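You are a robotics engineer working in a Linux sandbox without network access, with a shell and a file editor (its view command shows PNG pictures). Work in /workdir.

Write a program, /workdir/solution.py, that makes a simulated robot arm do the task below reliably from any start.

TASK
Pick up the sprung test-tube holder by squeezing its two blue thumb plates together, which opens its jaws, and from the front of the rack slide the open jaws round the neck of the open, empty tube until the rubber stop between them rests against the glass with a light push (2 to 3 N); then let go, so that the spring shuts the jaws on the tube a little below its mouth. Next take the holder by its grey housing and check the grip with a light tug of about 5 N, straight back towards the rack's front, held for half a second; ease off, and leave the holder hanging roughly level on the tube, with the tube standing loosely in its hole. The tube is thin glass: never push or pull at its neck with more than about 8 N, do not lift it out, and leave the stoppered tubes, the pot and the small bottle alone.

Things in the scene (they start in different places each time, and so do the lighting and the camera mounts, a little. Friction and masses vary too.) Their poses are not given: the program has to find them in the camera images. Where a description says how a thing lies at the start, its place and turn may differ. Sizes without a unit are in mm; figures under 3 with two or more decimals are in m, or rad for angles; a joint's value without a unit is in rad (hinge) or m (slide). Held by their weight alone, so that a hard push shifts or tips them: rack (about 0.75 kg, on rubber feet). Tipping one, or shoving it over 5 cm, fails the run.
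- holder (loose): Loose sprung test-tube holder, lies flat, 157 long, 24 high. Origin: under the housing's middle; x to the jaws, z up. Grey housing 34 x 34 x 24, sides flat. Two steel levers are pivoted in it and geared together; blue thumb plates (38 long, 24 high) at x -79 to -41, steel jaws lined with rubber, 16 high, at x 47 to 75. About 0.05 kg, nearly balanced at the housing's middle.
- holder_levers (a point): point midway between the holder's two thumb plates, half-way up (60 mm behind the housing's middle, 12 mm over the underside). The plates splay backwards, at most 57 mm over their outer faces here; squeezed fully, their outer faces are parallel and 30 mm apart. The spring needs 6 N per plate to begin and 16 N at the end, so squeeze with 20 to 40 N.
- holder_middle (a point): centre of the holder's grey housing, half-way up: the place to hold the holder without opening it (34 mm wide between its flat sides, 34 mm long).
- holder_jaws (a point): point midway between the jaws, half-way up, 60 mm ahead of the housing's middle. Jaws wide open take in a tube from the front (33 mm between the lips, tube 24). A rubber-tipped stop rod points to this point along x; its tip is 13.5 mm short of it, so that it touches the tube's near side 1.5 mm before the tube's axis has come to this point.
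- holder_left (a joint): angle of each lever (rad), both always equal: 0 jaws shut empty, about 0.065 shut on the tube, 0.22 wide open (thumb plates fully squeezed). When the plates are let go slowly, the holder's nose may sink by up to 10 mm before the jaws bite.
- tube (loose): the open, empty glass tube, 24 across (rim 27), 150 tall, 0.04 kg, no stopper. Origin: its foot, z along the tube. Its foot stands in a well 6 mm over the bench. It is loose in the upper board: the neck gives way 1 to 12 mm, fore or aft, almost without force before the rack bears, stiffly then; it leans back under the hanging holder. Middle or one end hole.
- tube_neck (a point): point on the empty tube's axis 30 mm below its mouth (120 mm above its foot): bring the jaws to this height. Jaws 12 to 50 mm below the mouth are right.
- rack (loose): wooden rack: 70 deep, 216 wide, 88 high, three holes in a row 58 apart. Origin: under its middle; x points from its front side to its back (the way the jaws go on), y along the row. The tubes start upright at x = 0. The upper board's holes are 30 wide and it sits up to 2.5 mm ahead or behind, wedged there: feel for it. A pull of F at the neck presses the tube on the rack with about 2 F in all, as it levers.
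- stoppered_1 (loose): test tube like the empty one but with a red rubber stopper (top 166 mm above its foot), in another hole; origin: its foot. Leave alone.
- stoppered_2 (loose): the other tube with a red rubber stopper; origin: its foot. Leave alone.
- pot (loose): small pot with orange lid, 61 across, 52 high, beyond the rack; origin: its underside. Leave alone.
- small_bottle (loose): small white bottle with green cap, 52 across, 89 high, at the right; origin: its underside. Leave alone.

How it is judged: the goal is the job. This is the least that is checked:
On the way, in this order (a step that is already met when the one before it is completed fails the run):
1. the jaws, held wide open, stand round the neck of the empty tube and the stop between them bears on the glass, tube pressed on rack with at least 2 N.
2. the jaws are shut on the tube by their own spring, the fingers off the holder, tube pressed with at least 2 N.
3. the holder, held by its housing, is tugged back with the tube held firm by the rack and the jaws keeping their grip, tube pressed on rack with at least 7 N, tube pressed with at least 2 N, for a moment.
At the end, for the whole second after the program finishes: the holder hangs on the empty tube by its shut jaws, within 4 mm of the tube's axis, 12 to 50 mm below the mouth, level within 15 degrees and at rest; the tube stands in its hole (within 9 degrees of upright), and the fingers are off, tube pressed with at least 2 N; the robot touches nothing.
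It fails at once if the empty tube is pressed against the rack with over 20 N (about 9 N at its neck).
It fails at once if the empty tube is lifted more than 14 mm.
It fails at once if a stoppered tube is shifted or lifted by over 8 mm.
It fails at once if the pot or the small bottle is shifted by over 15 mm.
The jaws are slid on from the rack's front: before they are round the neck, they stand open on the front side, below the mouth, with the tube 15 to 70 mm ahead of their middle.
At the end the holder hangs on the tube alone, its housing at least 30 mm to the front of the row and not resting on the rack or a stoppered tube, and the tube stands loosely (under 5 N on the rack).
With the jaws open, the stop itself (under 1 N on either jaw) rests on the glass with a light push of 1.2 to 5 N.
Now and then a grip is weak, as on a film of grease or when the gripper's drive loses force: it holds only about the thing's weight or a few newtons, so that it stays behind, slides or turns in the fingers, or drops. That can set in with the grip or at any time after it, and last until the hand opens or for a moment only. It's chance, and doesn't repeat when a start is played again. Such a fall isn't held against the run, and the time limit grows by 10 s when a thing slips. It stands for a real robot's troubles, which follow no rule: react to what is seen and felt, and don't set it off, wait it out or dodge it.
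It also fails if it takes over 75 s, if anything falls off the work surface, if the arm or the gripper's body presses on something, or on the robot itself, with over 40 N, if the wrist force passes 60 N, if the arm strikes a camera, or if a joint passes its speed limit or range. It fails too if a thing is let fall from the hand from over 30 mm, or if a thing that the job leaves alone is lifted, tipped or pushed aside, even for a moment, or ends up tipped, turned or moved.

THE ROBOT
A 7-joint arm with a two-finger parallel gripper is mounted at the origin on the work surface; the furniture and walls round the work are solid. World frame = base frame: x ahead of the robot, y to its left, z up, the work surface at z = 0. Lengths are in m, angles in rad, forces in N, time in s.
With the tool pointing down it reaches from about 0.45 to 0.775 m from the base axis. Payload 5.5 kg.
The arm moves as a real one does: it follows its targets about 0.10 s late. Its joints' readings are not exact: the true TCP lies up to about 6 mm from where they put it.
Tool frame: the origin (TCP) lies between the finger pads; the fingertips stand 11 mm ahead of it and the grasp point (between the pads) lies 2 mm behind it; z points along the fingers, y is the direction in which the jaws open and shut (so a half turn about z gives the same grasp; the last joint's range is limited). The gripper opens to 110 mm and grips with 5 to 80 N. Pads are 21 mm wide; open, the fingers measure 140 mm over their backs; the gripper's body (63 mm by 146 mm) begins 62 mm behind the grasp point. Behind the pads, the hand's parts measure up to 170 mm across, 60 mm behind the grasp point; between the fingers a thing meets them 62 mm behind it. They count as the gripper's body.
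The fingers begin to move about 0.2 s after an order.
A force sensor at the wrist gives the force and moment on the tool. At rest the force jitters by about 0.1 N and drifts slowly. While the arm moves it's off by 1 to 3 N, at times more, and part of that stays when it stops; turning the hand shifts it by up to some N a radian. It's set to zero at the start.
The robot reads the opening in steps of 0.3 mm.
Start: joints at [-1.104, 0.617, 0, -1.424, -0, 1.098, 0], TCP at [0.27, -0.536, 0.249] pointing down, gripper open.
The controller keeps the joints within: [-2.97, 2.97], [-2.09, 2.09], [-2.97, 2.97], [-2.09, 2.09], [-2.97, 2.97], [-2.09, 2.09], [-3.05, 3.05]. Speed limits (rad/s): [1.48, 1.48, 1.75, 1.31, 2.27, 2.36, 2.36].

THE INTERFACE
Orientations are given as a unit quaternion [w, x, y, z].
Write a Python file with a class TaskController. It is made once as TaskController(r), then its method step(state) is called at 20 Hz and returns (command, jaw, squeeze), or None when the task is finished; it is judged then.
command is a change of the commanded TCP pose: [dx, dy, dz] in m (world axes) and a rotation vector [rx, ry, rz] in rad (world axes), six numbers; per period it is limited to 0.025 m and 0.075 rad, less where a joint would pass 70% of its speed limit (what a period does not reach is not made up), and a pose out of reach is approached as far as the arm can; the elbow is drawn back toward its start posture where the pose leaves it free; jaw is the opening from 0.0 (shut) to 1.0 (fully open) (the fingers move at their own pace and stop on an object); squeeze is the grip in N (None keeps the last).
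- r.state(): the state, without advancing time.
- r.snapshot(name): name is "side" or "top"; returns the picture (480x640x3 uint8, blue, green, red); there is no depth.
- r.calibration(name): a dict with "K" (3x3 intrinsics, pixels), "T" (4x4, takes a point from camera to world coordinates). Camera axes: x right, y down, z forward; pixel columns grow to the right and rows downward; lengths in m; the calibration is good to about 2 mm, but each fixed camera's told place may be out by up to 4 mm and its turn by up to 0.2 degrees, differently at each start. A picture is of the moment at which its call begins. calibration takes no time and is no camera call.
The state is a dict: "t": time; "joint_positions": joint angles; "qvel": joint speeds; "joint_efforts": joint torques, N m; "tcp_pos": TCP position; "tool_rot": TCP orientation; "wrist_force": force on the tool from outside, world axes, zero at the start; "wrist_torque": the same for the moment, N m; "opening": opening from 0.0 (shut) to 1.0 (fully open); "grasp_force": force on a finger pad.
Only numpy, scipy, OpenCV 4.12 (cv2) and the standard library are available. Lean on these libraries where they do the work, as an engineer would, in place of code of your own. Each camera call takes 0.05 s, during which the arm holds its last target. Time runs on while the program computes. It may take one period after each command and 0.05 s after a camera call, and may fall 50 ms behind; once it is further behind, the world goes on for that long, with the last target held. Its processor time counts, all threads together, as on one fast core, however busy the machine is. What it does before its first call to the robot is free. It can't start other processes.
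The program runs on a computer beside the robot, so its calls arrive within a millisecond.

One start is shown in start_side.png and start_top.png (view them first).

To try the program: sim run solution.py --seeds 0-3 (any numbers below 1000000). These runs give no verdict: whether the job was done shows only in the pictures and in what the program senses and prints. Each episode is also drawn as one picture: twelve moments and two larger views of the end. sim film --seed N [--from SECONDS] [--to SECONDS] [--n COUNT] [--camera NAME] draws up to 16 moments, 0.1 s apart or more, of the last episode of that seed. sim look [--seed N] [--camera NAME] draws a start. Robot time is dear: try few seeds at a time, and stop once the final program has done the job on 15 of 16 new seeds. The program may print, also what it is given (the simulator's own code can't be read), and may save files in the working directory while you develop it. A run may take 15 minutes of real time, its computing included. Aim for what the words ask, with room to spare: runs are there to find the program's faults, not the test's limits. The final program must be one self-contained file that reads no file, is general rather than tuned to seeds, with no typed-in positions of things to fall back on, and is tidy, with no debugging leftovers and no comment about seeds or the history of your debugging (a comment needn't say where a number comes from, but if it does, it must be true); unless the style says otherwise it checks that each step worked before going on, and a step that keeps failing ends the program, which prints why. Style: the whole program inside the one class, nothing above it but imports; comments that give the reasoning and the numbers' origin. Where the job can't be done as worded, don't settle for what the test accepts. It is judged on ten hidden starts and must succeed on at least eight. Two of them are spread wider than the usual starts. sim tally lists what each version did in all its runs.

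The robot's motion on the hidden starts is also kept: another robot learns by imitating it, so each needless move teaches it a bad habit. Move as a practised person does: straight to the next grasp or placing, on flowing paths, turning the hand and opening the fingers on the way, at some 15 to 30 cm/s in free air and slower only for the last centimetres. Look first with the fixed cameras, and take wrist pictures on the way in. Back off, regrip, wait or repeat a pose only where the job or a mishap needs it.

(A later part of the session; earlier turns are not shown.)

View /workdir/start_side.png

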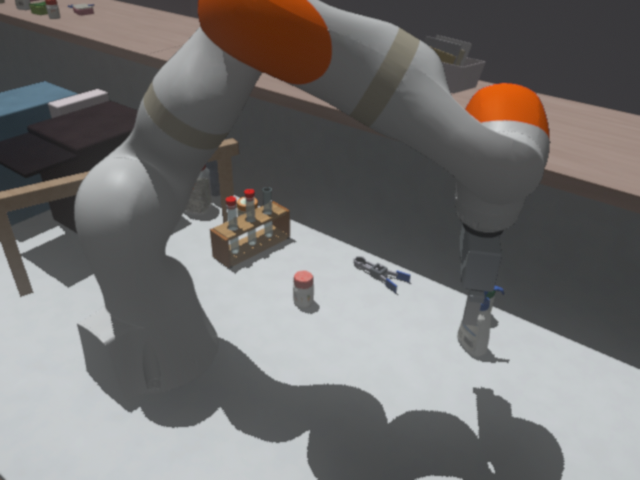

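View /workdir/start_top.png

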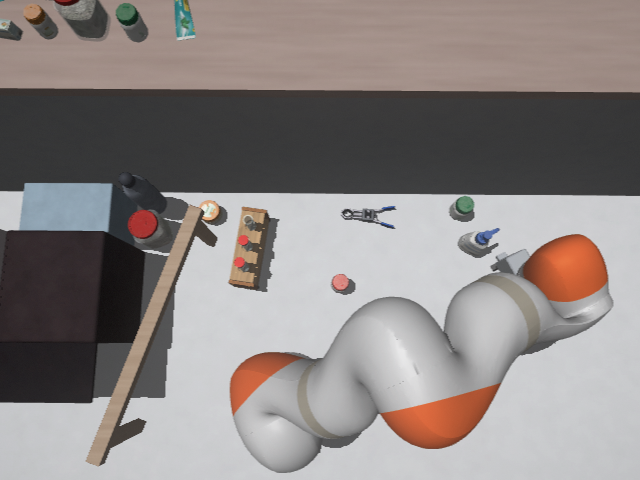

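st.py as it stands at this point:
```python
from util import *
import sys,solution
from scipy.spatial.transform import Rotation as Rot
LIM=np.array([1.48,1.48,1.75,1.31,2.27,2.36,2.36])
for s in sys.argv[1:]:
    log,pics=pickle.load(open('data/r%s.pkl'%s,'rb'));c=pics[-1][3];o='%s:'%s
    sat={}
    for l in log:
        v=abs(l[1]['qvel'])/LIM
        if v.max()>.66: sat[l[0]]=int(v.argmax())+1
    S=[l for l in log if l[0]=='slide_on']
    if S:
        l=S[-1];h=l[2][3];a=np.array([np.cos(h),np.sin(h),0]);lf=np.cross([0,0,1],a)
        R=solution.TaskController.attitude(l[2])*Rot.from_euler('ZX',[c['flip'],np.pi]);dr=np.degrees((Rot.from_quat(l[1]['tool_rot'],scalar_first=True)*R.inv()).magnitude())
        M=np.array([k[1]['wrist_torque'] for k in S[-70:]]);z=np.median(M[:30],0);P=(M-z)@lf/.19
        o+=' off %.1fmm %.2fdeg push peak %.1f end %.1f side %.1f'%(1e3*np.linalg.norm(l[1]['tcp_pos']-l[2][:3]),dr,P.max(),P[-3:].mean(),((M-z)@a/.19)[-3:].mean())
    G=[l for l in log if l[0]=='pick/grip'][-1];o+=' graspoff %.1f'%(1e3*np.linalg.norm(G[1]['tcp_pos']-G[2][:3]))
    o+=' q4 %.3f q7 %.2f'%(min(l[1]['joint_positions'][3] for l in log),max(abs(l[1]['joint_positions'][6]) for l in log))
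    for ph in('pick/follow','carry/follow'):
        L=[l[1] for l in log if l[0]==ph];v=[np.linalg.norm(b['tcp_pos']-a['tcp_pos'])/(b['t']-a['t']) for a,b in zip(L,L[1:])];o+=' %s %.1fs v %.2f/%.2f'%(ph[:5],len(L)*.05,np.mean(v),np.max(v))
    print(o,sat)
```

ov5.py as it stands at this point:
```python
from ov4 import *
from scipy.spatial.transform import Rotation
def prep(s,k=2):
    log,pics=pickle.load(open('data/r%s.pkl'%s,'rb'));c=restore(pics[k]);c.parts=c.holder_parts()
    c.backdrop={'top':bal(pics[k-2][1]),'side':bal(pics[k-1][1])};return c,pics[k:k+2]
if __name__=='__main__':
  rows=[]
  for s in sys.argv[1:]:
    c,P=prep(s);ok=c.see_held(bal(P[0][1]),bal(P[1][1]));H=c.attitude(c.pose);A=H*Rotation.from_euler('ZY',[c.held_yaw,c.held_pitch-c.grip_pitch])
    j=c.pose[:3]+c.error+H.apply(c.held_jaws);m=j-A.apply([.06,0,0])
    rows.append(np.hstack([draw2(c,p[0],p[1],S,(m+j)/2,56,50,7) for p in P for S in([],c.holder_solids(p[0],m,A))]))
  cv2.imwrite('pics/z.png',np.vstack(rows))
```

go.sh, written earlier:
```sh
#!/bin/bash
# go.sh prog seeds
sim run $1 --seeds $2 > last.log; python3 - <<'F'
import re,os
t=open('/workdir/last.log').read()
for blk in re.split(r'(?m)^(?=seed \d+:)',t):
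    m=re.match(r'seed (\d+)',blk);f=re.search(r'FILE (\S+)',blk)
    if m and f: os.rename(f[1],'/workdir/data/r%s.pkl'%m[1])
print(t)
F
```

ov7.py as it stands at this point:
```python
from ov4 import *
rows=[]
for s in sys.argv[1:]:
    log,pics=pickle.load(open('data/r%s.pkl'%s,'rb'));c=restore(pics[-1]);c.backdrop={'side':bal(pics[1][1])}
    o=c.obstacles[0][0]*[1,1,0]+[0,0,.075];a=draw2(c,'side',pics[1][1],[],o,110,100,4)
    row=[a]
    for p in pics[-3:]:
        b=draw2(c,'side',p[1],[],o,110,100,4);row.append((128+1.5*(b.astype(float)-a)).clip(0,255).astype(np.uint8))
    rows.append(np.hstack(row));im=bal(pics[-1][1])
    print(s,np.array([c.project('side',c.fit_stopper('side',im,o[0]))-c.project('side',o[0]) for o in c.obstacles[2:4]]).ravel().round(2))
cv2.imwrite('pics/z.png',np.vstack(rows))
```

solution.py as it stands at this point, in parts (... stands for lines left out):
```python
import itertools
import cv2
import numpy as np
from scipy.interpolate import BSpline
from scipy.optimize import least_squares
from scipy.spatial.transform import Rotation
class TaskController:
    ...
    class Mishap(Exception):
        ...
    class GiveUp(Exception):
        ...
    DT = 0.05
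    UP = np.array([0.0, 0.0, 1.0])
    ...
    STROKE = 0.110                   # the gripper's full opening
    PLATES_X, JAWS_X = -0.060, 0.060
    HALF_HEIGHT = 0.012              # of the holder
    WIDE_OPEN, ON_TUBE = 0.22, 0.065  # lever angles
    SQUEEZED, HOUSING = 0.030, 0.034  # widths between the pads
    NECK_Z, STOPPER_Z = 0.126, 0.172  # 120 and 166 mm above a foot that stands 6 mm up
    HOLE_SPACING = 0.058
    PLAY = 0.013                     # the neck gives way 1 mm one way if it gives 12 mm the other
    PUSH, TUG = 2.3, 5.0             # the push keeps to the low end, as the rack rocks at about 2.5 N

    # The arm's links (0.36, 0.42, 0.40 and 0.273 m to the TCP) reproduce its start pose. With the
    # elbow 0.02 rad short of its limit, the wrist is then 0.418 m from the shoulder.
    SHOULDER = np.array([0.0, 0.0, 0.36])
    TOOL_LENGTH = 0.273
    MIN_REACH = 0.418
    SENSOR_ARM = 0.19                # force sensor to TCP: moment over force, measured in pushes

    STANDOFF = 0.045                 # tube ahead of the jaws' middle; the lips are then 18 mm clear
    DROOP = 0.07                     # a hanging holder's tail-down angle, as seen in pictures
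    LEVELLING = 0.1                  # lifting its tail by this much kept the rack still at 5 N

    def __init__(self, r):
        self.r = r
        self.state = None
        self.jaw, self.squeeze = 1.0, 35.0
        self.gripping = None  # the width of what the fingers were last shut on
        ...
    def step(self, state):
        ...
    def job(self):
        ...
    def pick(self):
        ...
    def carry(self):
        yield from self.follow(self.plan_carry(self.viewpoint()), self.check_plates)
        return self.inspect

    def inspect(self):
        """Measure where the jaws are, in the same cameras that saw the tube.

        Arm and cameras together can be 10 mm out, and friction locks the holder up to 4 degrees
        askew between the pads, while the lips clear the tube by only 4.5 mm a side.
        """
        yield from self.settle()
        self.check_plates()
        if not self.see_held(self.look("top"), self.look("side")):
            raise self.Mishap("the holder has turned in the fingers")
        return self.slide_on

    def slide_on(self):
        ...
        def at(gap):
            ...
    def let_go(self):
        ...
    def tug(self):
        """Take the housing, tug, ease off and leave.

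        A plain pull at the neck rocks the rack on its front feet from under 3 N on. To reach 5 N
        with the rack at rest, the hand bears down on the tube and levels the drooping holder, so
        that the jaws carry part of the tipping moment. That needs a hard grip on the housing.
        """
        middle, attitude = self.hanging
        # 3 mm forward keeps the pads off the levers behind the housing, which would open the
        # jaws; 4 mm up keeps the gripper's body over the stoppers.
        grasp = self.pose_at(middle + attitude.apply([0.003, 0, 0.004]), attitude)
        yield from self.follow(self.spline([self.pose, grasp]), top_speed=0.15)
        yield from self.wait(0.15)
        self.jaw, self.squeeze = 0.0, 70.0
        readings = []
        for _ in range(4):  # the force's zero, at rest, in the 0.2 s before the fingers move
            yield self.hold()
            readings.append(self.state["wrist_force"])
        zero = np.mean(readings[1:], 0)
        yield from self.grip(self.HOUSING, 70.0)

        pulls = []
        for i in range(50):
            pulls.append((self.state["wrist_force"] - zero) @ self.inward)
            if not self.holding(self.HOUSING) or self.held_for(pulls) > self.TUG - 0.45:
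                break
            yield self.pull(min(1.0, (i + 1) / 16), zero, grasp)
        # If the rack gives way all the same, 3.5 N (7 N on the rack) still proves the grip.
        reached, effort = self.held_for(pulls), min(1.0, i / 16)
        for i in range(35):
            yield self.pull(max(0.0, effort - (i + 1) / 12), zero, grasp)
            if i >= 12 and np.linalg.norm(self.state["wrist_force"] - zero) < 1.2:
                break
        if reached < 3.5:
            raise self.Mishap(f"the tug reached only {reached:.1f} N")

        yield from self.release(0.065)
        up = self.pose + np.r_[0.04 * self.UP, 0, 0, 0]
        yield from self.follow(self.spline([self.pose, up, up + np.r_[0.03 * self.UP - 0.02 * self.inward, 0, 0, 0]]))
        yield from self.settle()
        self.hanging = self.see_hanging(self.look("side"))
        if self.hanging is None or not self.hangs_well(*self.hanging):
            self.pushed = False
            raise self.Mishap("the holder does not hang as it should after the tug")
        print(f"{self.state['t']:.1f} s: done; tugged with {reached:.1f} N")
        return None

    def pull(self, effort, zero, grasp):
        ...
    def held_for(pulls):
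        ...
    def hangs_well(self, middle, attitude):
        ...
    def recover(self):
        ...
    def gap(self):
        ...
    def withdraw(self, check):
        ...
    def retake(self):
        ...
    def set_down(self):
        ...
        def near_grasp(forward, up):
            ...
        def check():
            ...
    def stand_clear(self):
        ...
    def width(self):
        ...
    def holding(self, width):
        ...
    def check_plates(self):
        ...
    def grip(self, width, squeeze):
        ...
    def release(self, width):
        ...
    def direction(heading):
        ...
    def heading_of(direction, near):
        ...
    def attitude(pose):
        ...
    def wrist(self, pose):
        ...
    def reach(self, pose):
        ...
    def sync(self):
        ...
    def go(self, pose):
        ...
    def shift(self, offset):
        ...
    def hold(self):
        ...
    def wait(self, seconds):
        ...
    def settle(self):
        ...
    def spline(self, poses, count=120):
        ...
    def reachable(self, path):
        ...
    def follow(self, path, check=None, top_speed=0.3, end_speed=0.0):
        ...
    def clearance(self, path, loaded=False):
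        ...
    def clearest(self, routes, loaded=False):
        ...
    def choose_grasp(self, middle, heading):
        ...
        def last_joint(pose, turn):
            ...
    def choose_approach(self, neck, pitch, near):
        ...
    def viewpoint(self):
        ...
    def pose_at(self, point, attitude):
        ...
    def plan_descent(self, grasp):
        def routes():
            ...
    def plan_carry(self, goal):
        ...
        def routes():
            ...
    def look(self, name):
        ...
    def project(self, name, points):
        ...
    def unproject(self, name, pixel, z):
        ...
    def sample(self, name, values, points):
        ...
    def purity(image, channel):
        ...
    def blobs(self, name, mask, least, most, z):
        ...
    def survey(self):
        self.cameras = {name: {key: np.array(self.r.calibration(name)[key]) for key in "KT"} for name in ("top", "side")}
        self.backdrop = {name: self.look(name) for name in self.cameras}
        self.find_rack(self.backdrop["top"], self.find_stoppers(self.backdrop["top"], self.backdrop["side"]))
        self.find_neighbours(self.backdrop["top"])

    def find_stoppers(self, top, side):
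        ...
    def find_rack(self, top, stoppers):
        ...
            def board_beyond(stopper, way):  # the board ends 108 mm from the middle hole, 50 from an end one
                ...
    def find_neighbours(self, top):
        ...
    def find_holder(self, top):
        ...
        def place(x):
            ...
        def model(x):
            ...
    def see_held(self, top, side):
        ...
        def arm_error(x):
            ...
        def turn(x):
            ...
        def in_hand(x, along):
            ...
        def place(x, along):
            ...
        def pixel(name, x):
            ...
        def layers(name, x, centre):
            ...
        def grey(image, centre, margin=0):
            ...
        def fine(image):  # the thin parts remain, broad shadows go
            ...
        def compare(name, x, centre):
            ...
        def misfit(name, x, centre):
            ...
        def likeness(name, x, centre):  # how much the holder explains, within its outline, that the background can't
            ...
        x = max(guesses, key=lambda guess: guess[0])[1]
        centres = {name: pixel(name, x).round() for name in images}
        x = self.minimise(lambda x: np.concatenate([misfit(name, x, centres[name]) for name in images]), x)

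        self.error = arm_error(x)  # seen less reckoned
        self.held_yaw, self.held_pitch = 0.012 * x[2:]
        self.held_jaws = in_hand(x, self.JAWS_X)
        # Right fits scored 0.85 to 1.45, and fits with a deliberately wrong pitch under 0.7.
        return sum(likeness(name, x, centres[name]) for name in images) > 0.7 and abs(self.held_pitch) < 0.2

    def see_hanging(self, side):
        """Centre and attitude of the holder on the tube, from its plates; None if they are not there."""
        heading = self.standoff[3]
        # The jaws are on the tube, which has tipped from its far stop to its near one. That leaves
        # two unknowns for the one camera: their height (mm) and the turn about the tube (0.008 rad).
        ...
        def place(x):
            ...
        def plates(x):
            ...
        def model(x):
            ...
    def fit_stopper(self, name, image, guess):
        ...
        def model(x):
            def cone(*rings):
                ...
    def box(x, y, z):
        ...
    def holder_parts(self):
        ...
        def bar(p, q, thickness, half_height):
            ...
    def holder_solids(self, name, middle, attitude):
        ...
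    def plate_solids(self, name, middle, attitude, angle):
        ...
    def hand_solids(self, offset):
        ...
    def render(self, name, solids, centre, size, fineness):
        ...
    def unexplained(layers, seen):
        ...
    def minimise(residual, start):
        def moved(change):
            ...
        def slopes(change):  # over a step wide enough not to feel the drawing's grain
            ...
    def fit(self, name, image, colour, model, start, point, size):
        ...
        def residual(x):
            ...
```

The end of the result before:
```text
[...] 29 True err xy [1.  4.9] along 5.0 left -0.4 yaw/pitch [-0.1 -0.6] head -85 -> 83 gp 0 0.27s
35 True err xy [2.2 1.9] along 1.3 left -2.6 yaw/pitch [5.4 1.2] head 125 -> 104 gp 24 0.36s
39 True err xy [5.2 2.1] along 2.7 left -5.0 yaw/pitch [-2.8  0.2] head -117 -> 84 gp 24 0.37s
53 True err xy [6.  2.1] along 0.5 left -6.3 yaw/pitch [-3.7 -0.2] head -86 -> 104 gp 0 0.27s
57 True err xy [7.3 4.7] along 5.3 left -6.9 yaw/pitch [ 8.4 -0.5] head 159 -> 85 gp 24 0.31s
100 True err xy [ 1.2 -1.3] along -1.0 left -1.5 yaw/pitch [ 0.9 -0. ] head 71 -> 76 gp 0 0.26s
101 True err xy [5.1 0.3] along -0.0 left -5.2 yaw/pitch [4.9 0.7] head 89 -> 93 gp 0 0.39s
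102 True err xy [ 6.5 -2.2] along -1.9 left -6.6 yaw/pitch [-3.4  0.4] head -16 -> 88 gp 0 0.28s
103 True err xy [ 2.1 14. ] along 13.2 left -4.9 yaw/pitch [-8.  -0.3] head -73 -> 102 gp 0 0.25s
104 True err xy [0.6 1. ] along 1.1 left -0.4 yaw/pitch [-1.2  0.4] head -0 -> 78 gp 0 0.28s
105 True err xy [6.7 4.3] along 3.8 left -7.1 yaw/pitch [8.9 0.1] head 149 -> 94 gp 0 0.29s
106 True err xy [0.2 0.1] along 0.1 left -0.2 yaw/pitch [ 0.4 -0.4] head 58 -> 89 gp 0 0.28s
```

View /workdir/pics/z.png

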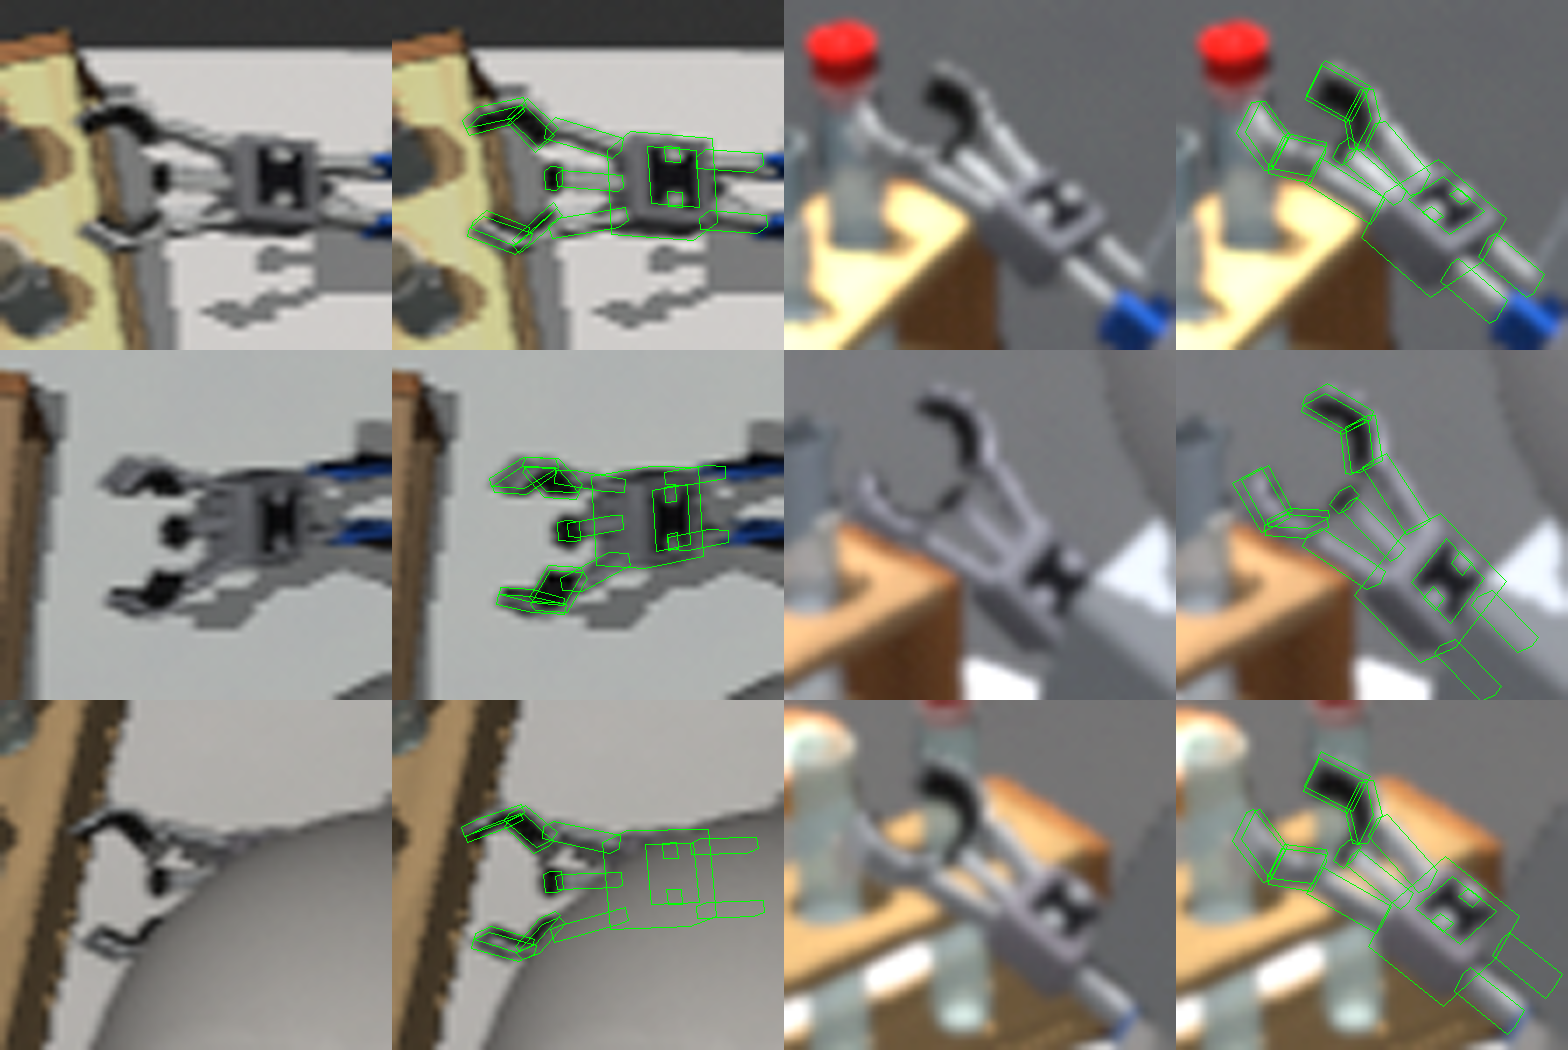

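```bash
cd /workdir && export OMP_NUM_THREADS=1 OPENBLAS_NUM_THREADS=1; python3 - <<'F'
s=open('solution.py').read()
def rep(a,b):
    global s
    assert s.count(a)==1,a
    s=s.replace(a,b)
rep('''    SENSOR_ARM = 0.19                # force sensor to TCP: moment over force, measured in pushes
''','''    SENSOR_ARM = 0.19                # force sensor to TCP: moment over force, measured in pushes
    # Hand-eye calibration: where the cameras see a held holder, less where the arm reckons it,
    # fitted to 19 grasps. What is left differs from start to start and is measured in each.
    CAMERA_BIAS = np.array([0.0038, 0.0038, 0.0])
''')
rep('''        self.backdrop = {name: self.look(name) for name in self.cameras}
''','''        for camera in self.cameras.values():
            camera["T"][:3, 3] -= self.CAMERA_BIAS
        self.backdrop = {name: self.look(name) for name in self.cameras}
''')
rep("Arm and cameras together can be 10 mm out, and friction locks the holder up to 4 degrees\n        askew between the pads, while","Arm and cameras together can be 10 mm out, and friction locks the holder about a degree\n        askew for each mm that the grasp was off centre, while")
rep('''        askew for each mm that the grasp was off centre, while the lips clear the tube by only 4.5 mm a side.
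''','''        askew for each mm that the grasp was off centre. The lips clear the tube by 4.5 mm a side.
''')
open('solution.py','w').write(s)
F
./go.sh dev.py 103-103; python3 st.py 103
```

```text
seed 103: ran (17.94 s, 0.14 s of it while the program computed)
  peaks (forces smoothed over 0.04 s; joint_speed as a share of its limit): {'wrist_N': 6.71, 'joint_speed': 0.48}
  printed:
    FILE /workdir/data/e_3474.pkl
    held True err [-2.454  9.712] yaw/pitch [-2.4 -0.3]
    hang dz -0.7 yaw 0.3 blue 170 lean 2.6
    hang dz -1.2 yaw -1.0 blue 229 lean 2.6
    16.6 s: done; tugged with 4.6 N
    FILE /workdir/data/e_3474.pkl
seed 103 drawn, picture: /workdir/pics/film_111_103.png
1 run

103: off 0.1mm 0.02deg push peak 2.4 end 2.4 side 0.1 graspoff 0.0 q4 -1.914 q7 1.95 pick/ 2.1s v 0.23/0.30 carry 3.6s v 0.08/0.21 {}
```

View /workdir/pics/film_111_103.png

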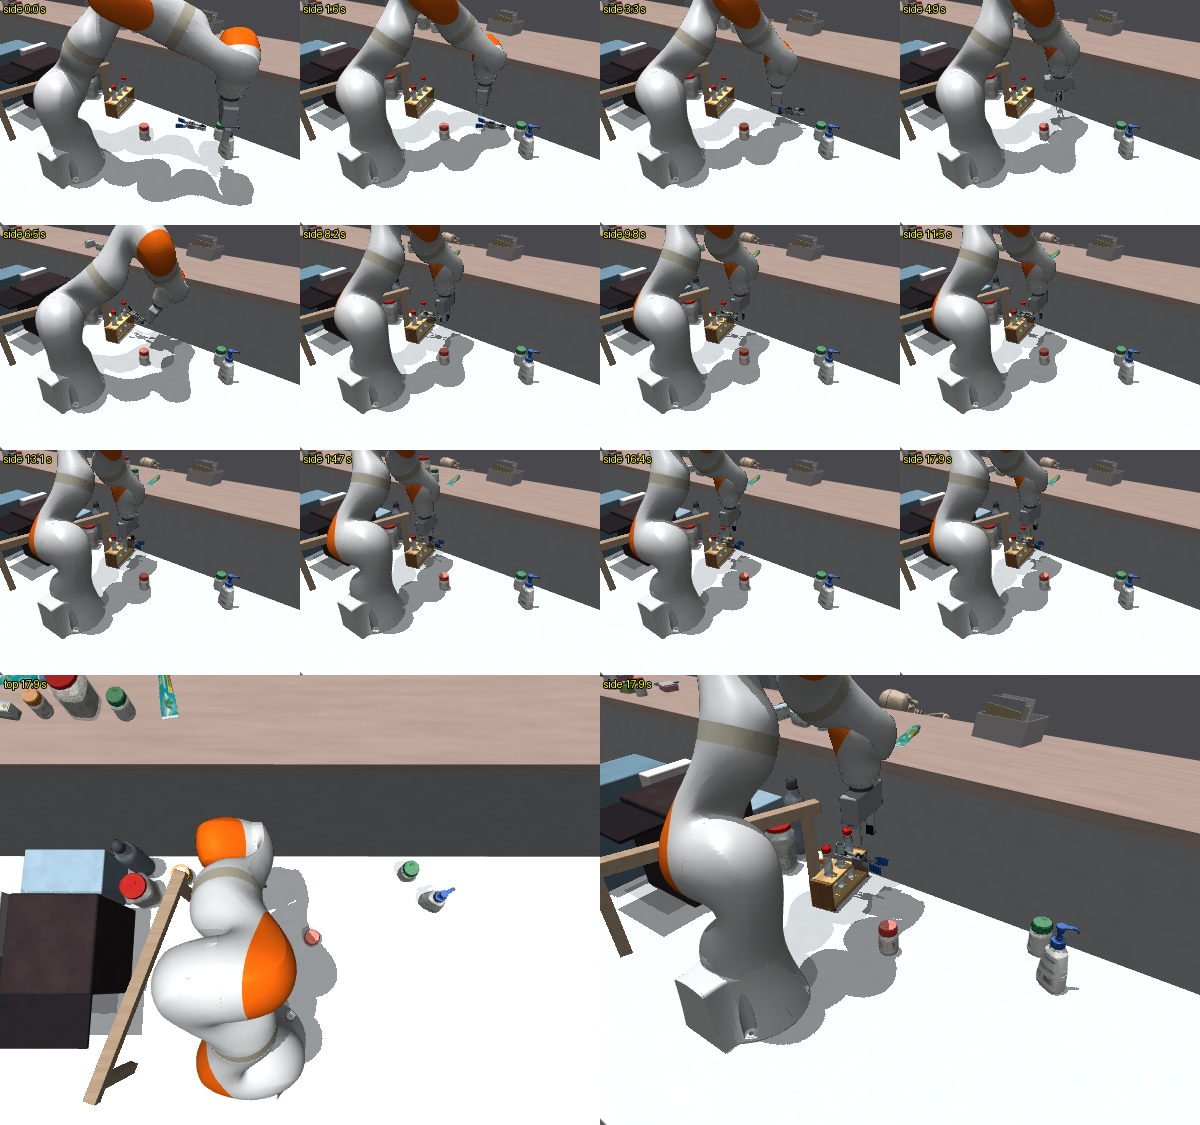

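```bash
cd /workdir && export OMP_NUM_THREADS=1 OPENBLAS_NUM_THREADS=1; python3 - <<'F'
s=open('solution.py').read()
def rep(a,b):
    global s
    assert s.count(a)==1,a
    s=s.replace(a,b)
rep('''        # If the rack gives way all the same, 3.5 N (7 N on the rack) still proves the grip.
''','')
rep('''        if reached < 3.5:
            raise self.Mishap(f"the tug reached only {reached:.1f} N")

        yield from self.release(0.065)
''','''        yield from self.release(0.065)
        if reached < self.TUG - 1.0:
            raise self.Mishap(f"the tug reached only {reached:.1f} N")

''')
open('solution.py','w').write(s)
F
cat > ev2.py <<'F'
from ov5 import *
src=open('solution.py').read().replace("        return sum(likeness(","        self.sc=sum(likeness(name, x, centres[name]) for name in images)\n        return sum(likeness(")
ns={};exec(src,ns)
for s in sys.argv[1:]:
    c,P=prep(s);c.__class__=ns['TaskController'];g=c.grip_pitch;o=[]
    for dp in(0,.13,.3,.45,.9):
        c.grip_pitch=g+dp;ok=c.see_held(bal(P[0][1]),bal(P[1][1]));o.append('%d %.2f p%3.0f'%(ok,c.sc,np.degrees(c.held_pitch)))
    c.grip_pitch=g;ok=c.see_held(c.backdrop['top'],c.backdrop['side']);o.append('%d %.2f'%(ok,c.sc))
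    print(s,' | '.join(o))
F
python3 ev2.py 5 6 7 8 9 10 11 18 29 35 39 53 57 100 101 102 103 104 105 106
```

```text
5 1 1.34 p  1 | 1 1.34 p  9 | 0 1.22 p 17 | 0 0.56 p 15 | 0 0.14 p 13 | 0 -390203.47
6 1 1.38 p  0 | 1 1.38 p  7 | 0 1.37 p 17 | 0 0.53 p 14 | 0 0.10 p 14 | 0 -277019.77
7 1 1.34 p  2 | 1 1.33 p  9 | 0 1.30 p 18 | 0 0.47 p 16 | 0 0.37 p 10 | 0 -676973.33
8 1 1.34 p  1 | 1 1.33 p  8 | 0 1.31 p 18 | 0 0.51 p 16 | 0 0.23 p -3 | 0 -605486.77
9 1 1.45 p  2 | 1 1.45 p  9 | 0 1.45 p 19 | 0 0.62 p 17 | 0 0.27 p -9 | 0 -475507.58
10 1 1.24 p  0 | 1 1.24 p  8 | 0 1.24 p 18 | 0 0.37 p 14 | 0 0.05 p 10 | 0 -199752.28
11 1 1.33 p  1 | 1 1.33 p  9 | 0 1.33 p 18 | 0 0.43 p 16 | 0 0.53 p -5 | 0 -295379.91
18 1 1.25 p  1 | 1 1.25 p  8 | 0 1.23 p 18 | 0 0.27 p 16 | 0 -0.36 p 11 | 0 -386180.07
29 1 1.26 p -1 | 1 1.27 p  7 | 0 1.28 p 16 | 0 0.54 p 19 | 0 0.06 p 17 | 0 -537143.04
35 1 1.19 p  1 | 1 1.19 p  9 | 0 1.20 p 18 | 0 0.49 p 18 | 0 0.10 p 13 | 0 -538160.46
39 1 1.29 p  0 | 1 1.30 p  8 | 0 1.29 p 17 | 0 0.45 p 16 | 0 0.22 p 14 | 0 -216989.87
53 1 1.31 p -0 | 1 1.32 p  7 | 0 1.31 p 17 | 0 0.51 p 17 | 0 0.30 p  0 | 0 -291392.07
57 1 1.32 p -0 | 1 1.31 p  7 | 0 1.30 p 17 | 0 0.52 p 16 | 0 0.11 p 14 | 0 -176449.65
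100 1 1.39 p -0 | 1 1.39 p  7 | 0 1.40 p 17 | 0 0.81 p 20 | 0 0.22 p 13 | 0 -305245.26
101 1 1.42 p  1 | 1 1.42 p  8 | 0 1.42 p 18 | 0 0.42 p 14 | 0 -0.06 p 14 | 0 -580719.74
102 1 1.44 p  0 | 1 1.43 p  8 | 0 1.41 p 17 | 0 0.48 p 12 | 0 0.17 p 15 | 0 -374186.35
103 1 1.36 p -0 | 1 1.34 p  7 | 0 1.36 p 17 | 0 0.52 p 14 | 0 0.12 p 10 | 0 -121386.21
104 1 1.39 p  0 | 1 1.39 p  8 | 0 1.39 p 18 | 0 0.64 p 18 | 0 0.14 p 11 | 0 -395505.37
105 1 1.41 p  0 | 1 1.40 p  7 | 0 1.40 p 17 | 0 0.52 p 15 | 0 0.28 p-10 | 0 -293782.32
106 1 1.32 p -0 | 1 1.33 p  7 | 0 1.32 p 16 | 0 0.50 p 14 | 0 0.26 p  0 | 0 -192088.12
```

```bash
cd /workdir && python3 - <<'F'
s=open('solution.py').read()
a="# Right fits scored 0.85 to 1.45, and fits with a deliberately wrong pitch under 0.7."
assert a in s
s=s.replace(a,"# Right fits scored 0.85 to 1.45; wrong ones scored under 0.7 or came out steeply pitched.")
open('solution.py','w').write(s)
F
python3 -m pyflakes solution.py 2>&1 | head; md5sum solution.py; sim run solution.py --seeds 200-203
```

```text
a757847be2797182d019abb5b72f463d  solution.py
seed 200: ran (18.66 s, 0.21 s of it while the program computed)
  peaks (forces smoothed over 0.04 s; joint_speed as a share of its limit): {'wrist_N': 6.88, 'joint_speed': 0.56}
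  printed:
    17.3 s: done; tugged with 4.6 N
seed 201: ran (17.52 s, 0.12 s of it while the program computed)
  peaks (forces smoothed over 0.04 s; joint_speed as a share of its limit): {'wrist_N': 7.09, 'joint_speed': 0.42}
  printed:
    16.2 s: done; tugged with 4.7 N
seed 202: ran (18.29 s, 0.09 s of it while the program computed)
  peaks (forces smoothed over 0.04 s; joint_speed as a share of its limit): {'wrist_N': 6.99, 'joint_speed': 0.52}
  printed:
    16.9 s: done; tugged with 4.8 N
seed 203: ran (17.87 s, 0.12 s of it while the program computed)
  peaks (forces smoothed over 0.04 s; joint_speed as a share of its limit): {'wrist_N': 6.91, 'joint_speed': 0.47}
  printed:
    16.5 s: done; tugged with 4.5 N
seed 200 drawn, picture: /workdir/pics/film_115_200.png
seed 201 drawn, picture: /workdir/pics/film_115_201.png
seed 202 drawn, picture: /workdir/pics/film_115_202.png
seed 203 drawn, picture: /workdir/pics/film_115_203.png
4 run
```

```bash
cd /workdir && cat > ends.py <<'F'
import sys,glob,cv2,numpy as np,os
rows=[]
for s in sys.argv[1:]:
    f=max(glob.glob('pics/film_*_%s.png'%s),key=os.path.getmtime);im=cv2.imread(f)
    a=cv2.resize(im[40:200,60:280],None,fx=2,fy=2,interpolation=cv2.INTER_CUBIC)
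    e=cv2.resize(im[675+80:675+400,720:1160],None,fx=1,fy=1,interpolation=cv2.INTER_CUBIC)
    z=cv2.resize(im[675+125:675+253,775:951],None,fx=2.5,fy=2.5,interpolation=cv2.INTER_CUBIC)
    r=np.hstack([a,e,z]);cv2.putText(r,s,(5,25),0,.8,(0,255,255),2);rows.append(r)
cv2.imwrite('pics/z.png',np.vstack(rows))
F
python3 ends.py 200 201 202 203
```

View /workdir/pics/z.png

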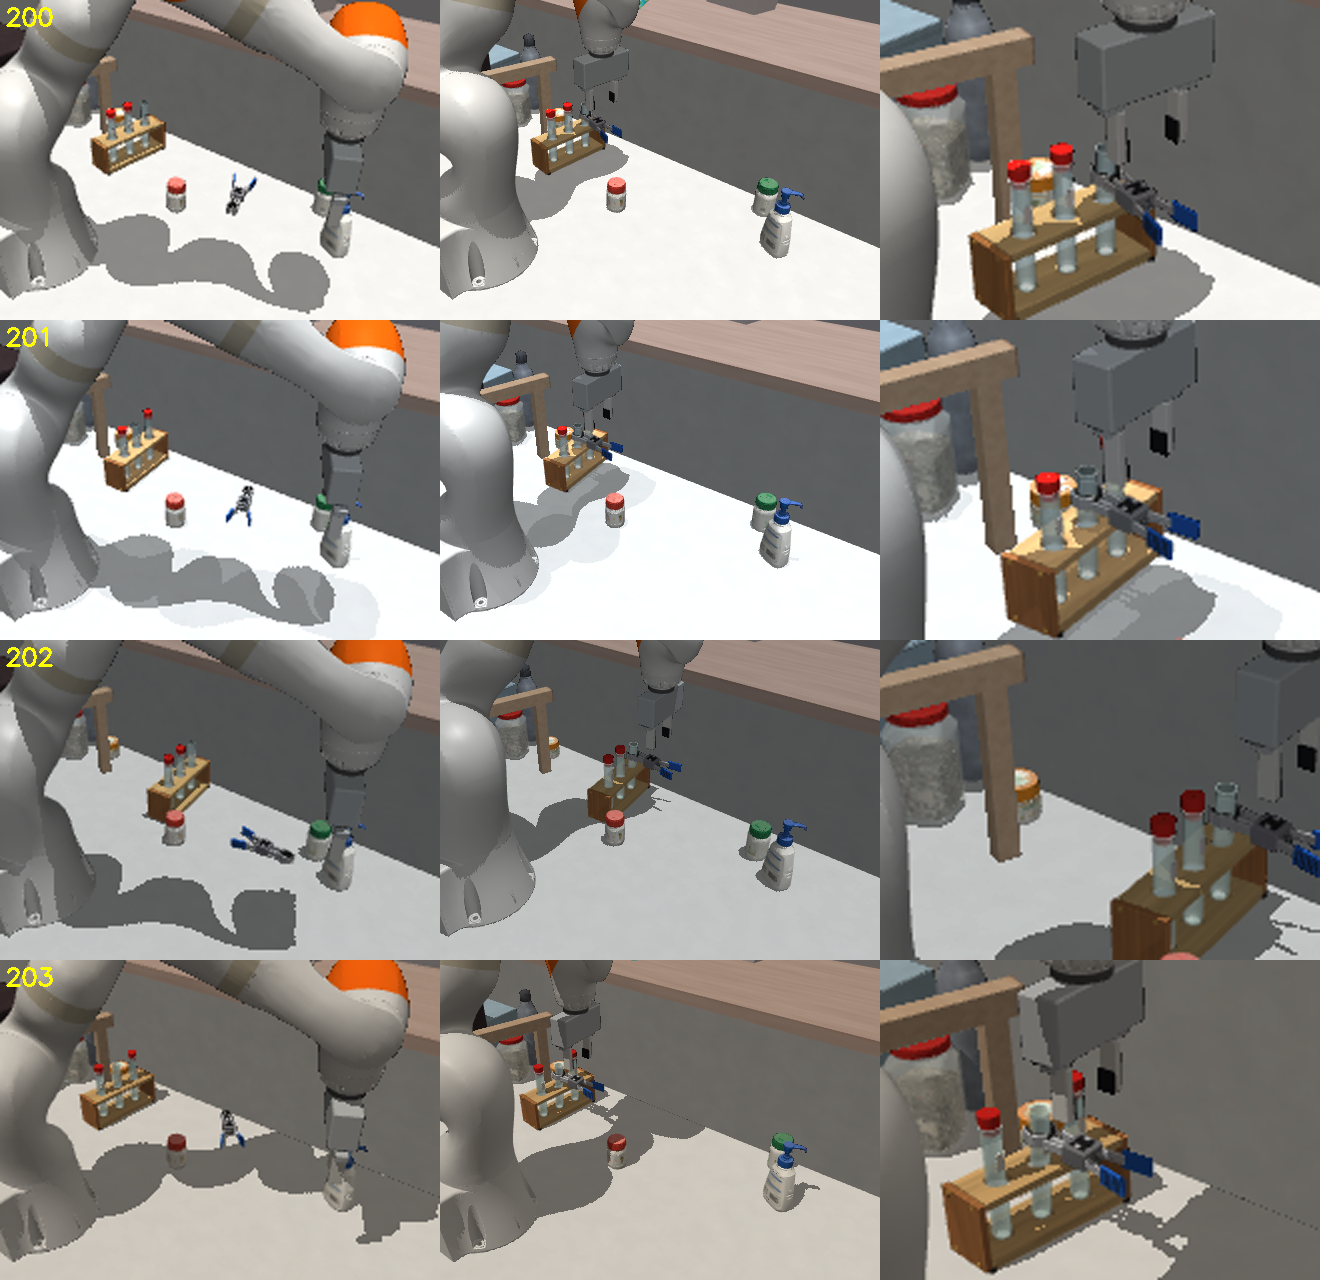

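```bash
cd /workdir && sim run solution.py --seeds 204-207 | grep -v -e drawn -e printed; python3 ends.py 204 205 206 207
```

View /workdir/pics/z.png

```text
seed 204: ran (20.34 s, 0.09 s of it while the program computed)
  peaks (forces smoothed over 0.04 s; joint_speed as a share of its limit): {'wrist_N': 6.91, 'joint_speed': 0.57}
    13.6 s: tug: the tug reached only 0.0 N
    19.0 s: done; tugged with 4.6 N
seed 205: ran (20.9 s, 0.15 s of it while the program computed)
  peaks (forces smoothed over 0.04 s; joint_speed as a share of its limit): {'wrist_N': 6.75, 'joint_speed': 0.54}
    14.3 s: tug: the tug reached only 0.0 N
    19.6 s: done; tugged with 4.6 N
seed 206: ran (18.95 s, 0.1 s of it while the program computed)
  peaks (forces smoothed over 0.04 s; joint_speed as a share of its limit): {'wrist_N': 6.74, 'joint_speed': 0.53}
    17.6 s: done; tugged with 4.7 N
seed 207: stopped at 2.32 s: the force at the wrist passed 60 N (2.32 s, 0.06 s of it while the program computed)
  peaks (forces smoothed over 0.04 s; joint_speed as a share of its limit): {'wrist_N': 66.8, 'joint_speed': 0.49}
4 run
```

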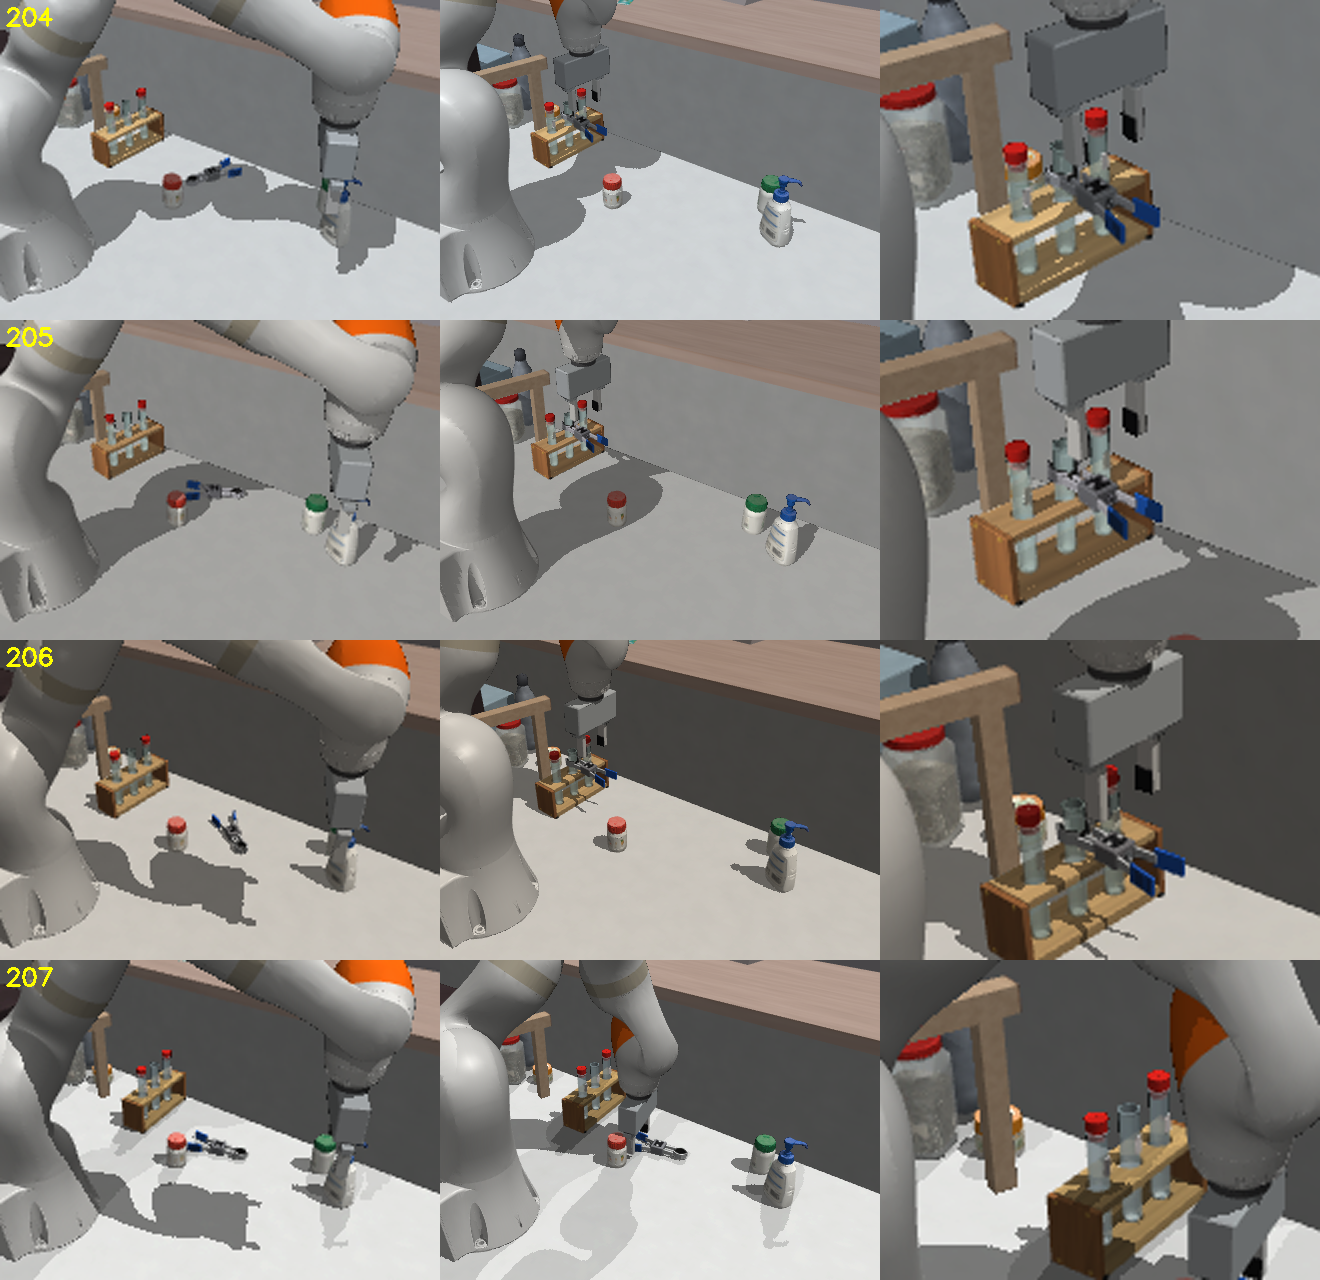

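```bash
cd /workdir && cat off.py; ls *.py; cat util.py; grep -l "s%d.pkl\|s%s.pkl\|data/s" *.py
```

View /workdir/pics/film_119_207.png

```text
from util import *
import solution,time
from scipy.spatial.transform import Rotation
class R:
    def __init__(s,d):s.d=d
    def snapshot(s,n):return s.d[n]
    def calibration(s,n):return s.d[n+'_c']
st={'t':0,'tcp_pos':np.array([.27,-.5358,.2485]),'tool_rot':np.array([0.0007,0.5244,0.8515,-0.0004]),'wrist_force':np.zeros(3),'wrist_torque':np.zeros(3),'opening':1,'grasp_force':0,'qvel':np.zeros(7),'joint_positions':np.array([-1.104,.617,0,-1.424,0,1.098,0])}
if __name__=='__main__':
  solution.print=lambda *a:None
  for i in range(64):
    c=solution.TaskController(R(load(i)));G=[];f=c.plan_descent
    c.plan_descent=lambda g:(G.append(g),G.append(f(g)),G[-1])[-1]
    t=time.process_time();o=c.step(st);t1=time.process_time()-t;g=G[0]
    t=time.process_time();p=c.plan_carry(g,c.standoff);t2=time.process_time()-t
    sq=np.arctan2(c.inward[1],c.inward[0])
    print(i,'cpu %.2f %.2f'%(t1,t2),'nobs',len(c.obstacles),'grasp',np.degrees(g[3:]).round(),'clr %.0f desc %.0f carry %.0f'%(c.clearance(g)*1e3,c.clearance(G[1])*1e3,c.clearance(p,g[4])*1e3),'zmax %.2f'%p[:,2].max(),'turn1 %.0f turn2 %.0f'%(np.degrees(g[3]-G[1][0,3]),np.degrees(c.standoff[3]-g[3])),'swing %.0f roll %.1f'%((np.degrees(c.standoff[3]-sq)+180)%360-180,np.degrees(c.standoff[5])),'reach %.3f'%c.reach(c.standoff),c.neck[:2])
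avg.py
bias.py
dev.py
dev2.py
dev3.py
dev_touch.py
dl.py
ends.py
ev.py
ev2.py
exp1.py
fit.py
grab.py
inj.py
kin.py
kin2.py
lg.py
off.py
ov.py
ov2.py
ov3.py
ov4.py
ov5.py
ov6.py
ov7.py
rough.py
sol_v_prev.py
solution.py
st.py
t2.py
tg.py
util.py
v1.py
v2.py
import pickle,cv2,numpy as np
np.set_printoptions(precision=4,suppress=True,linewidth=150)
def load(i): return pickle.load(open('/workdir/data/s%s.pkl'%i,'rb'))
def proj(c,P):
    P=np.atleast_2d(P);T=c['T'];q=(P-T[:3,3])@T[:3,:3];q=q@c['K'].T;return q[:,:2]/q[:,2:]
def back(c,uv,z):
    d=c['T'][:3,:3]@np.linalg.solve(c['K'],[uv[0],uv[1],1]);o=c['T'][:3,3];return o+d*(z-o[2])/d[2]
def crop(im,u,v,w,h,s):
    return cv2.resize(cv2.getRectSubPix(im,(w,h),(int(u)+.5,int(v)+.5)),None,fx=s,fy=s,interpolation=cv2.INTER_CUBIC)
util.py
```

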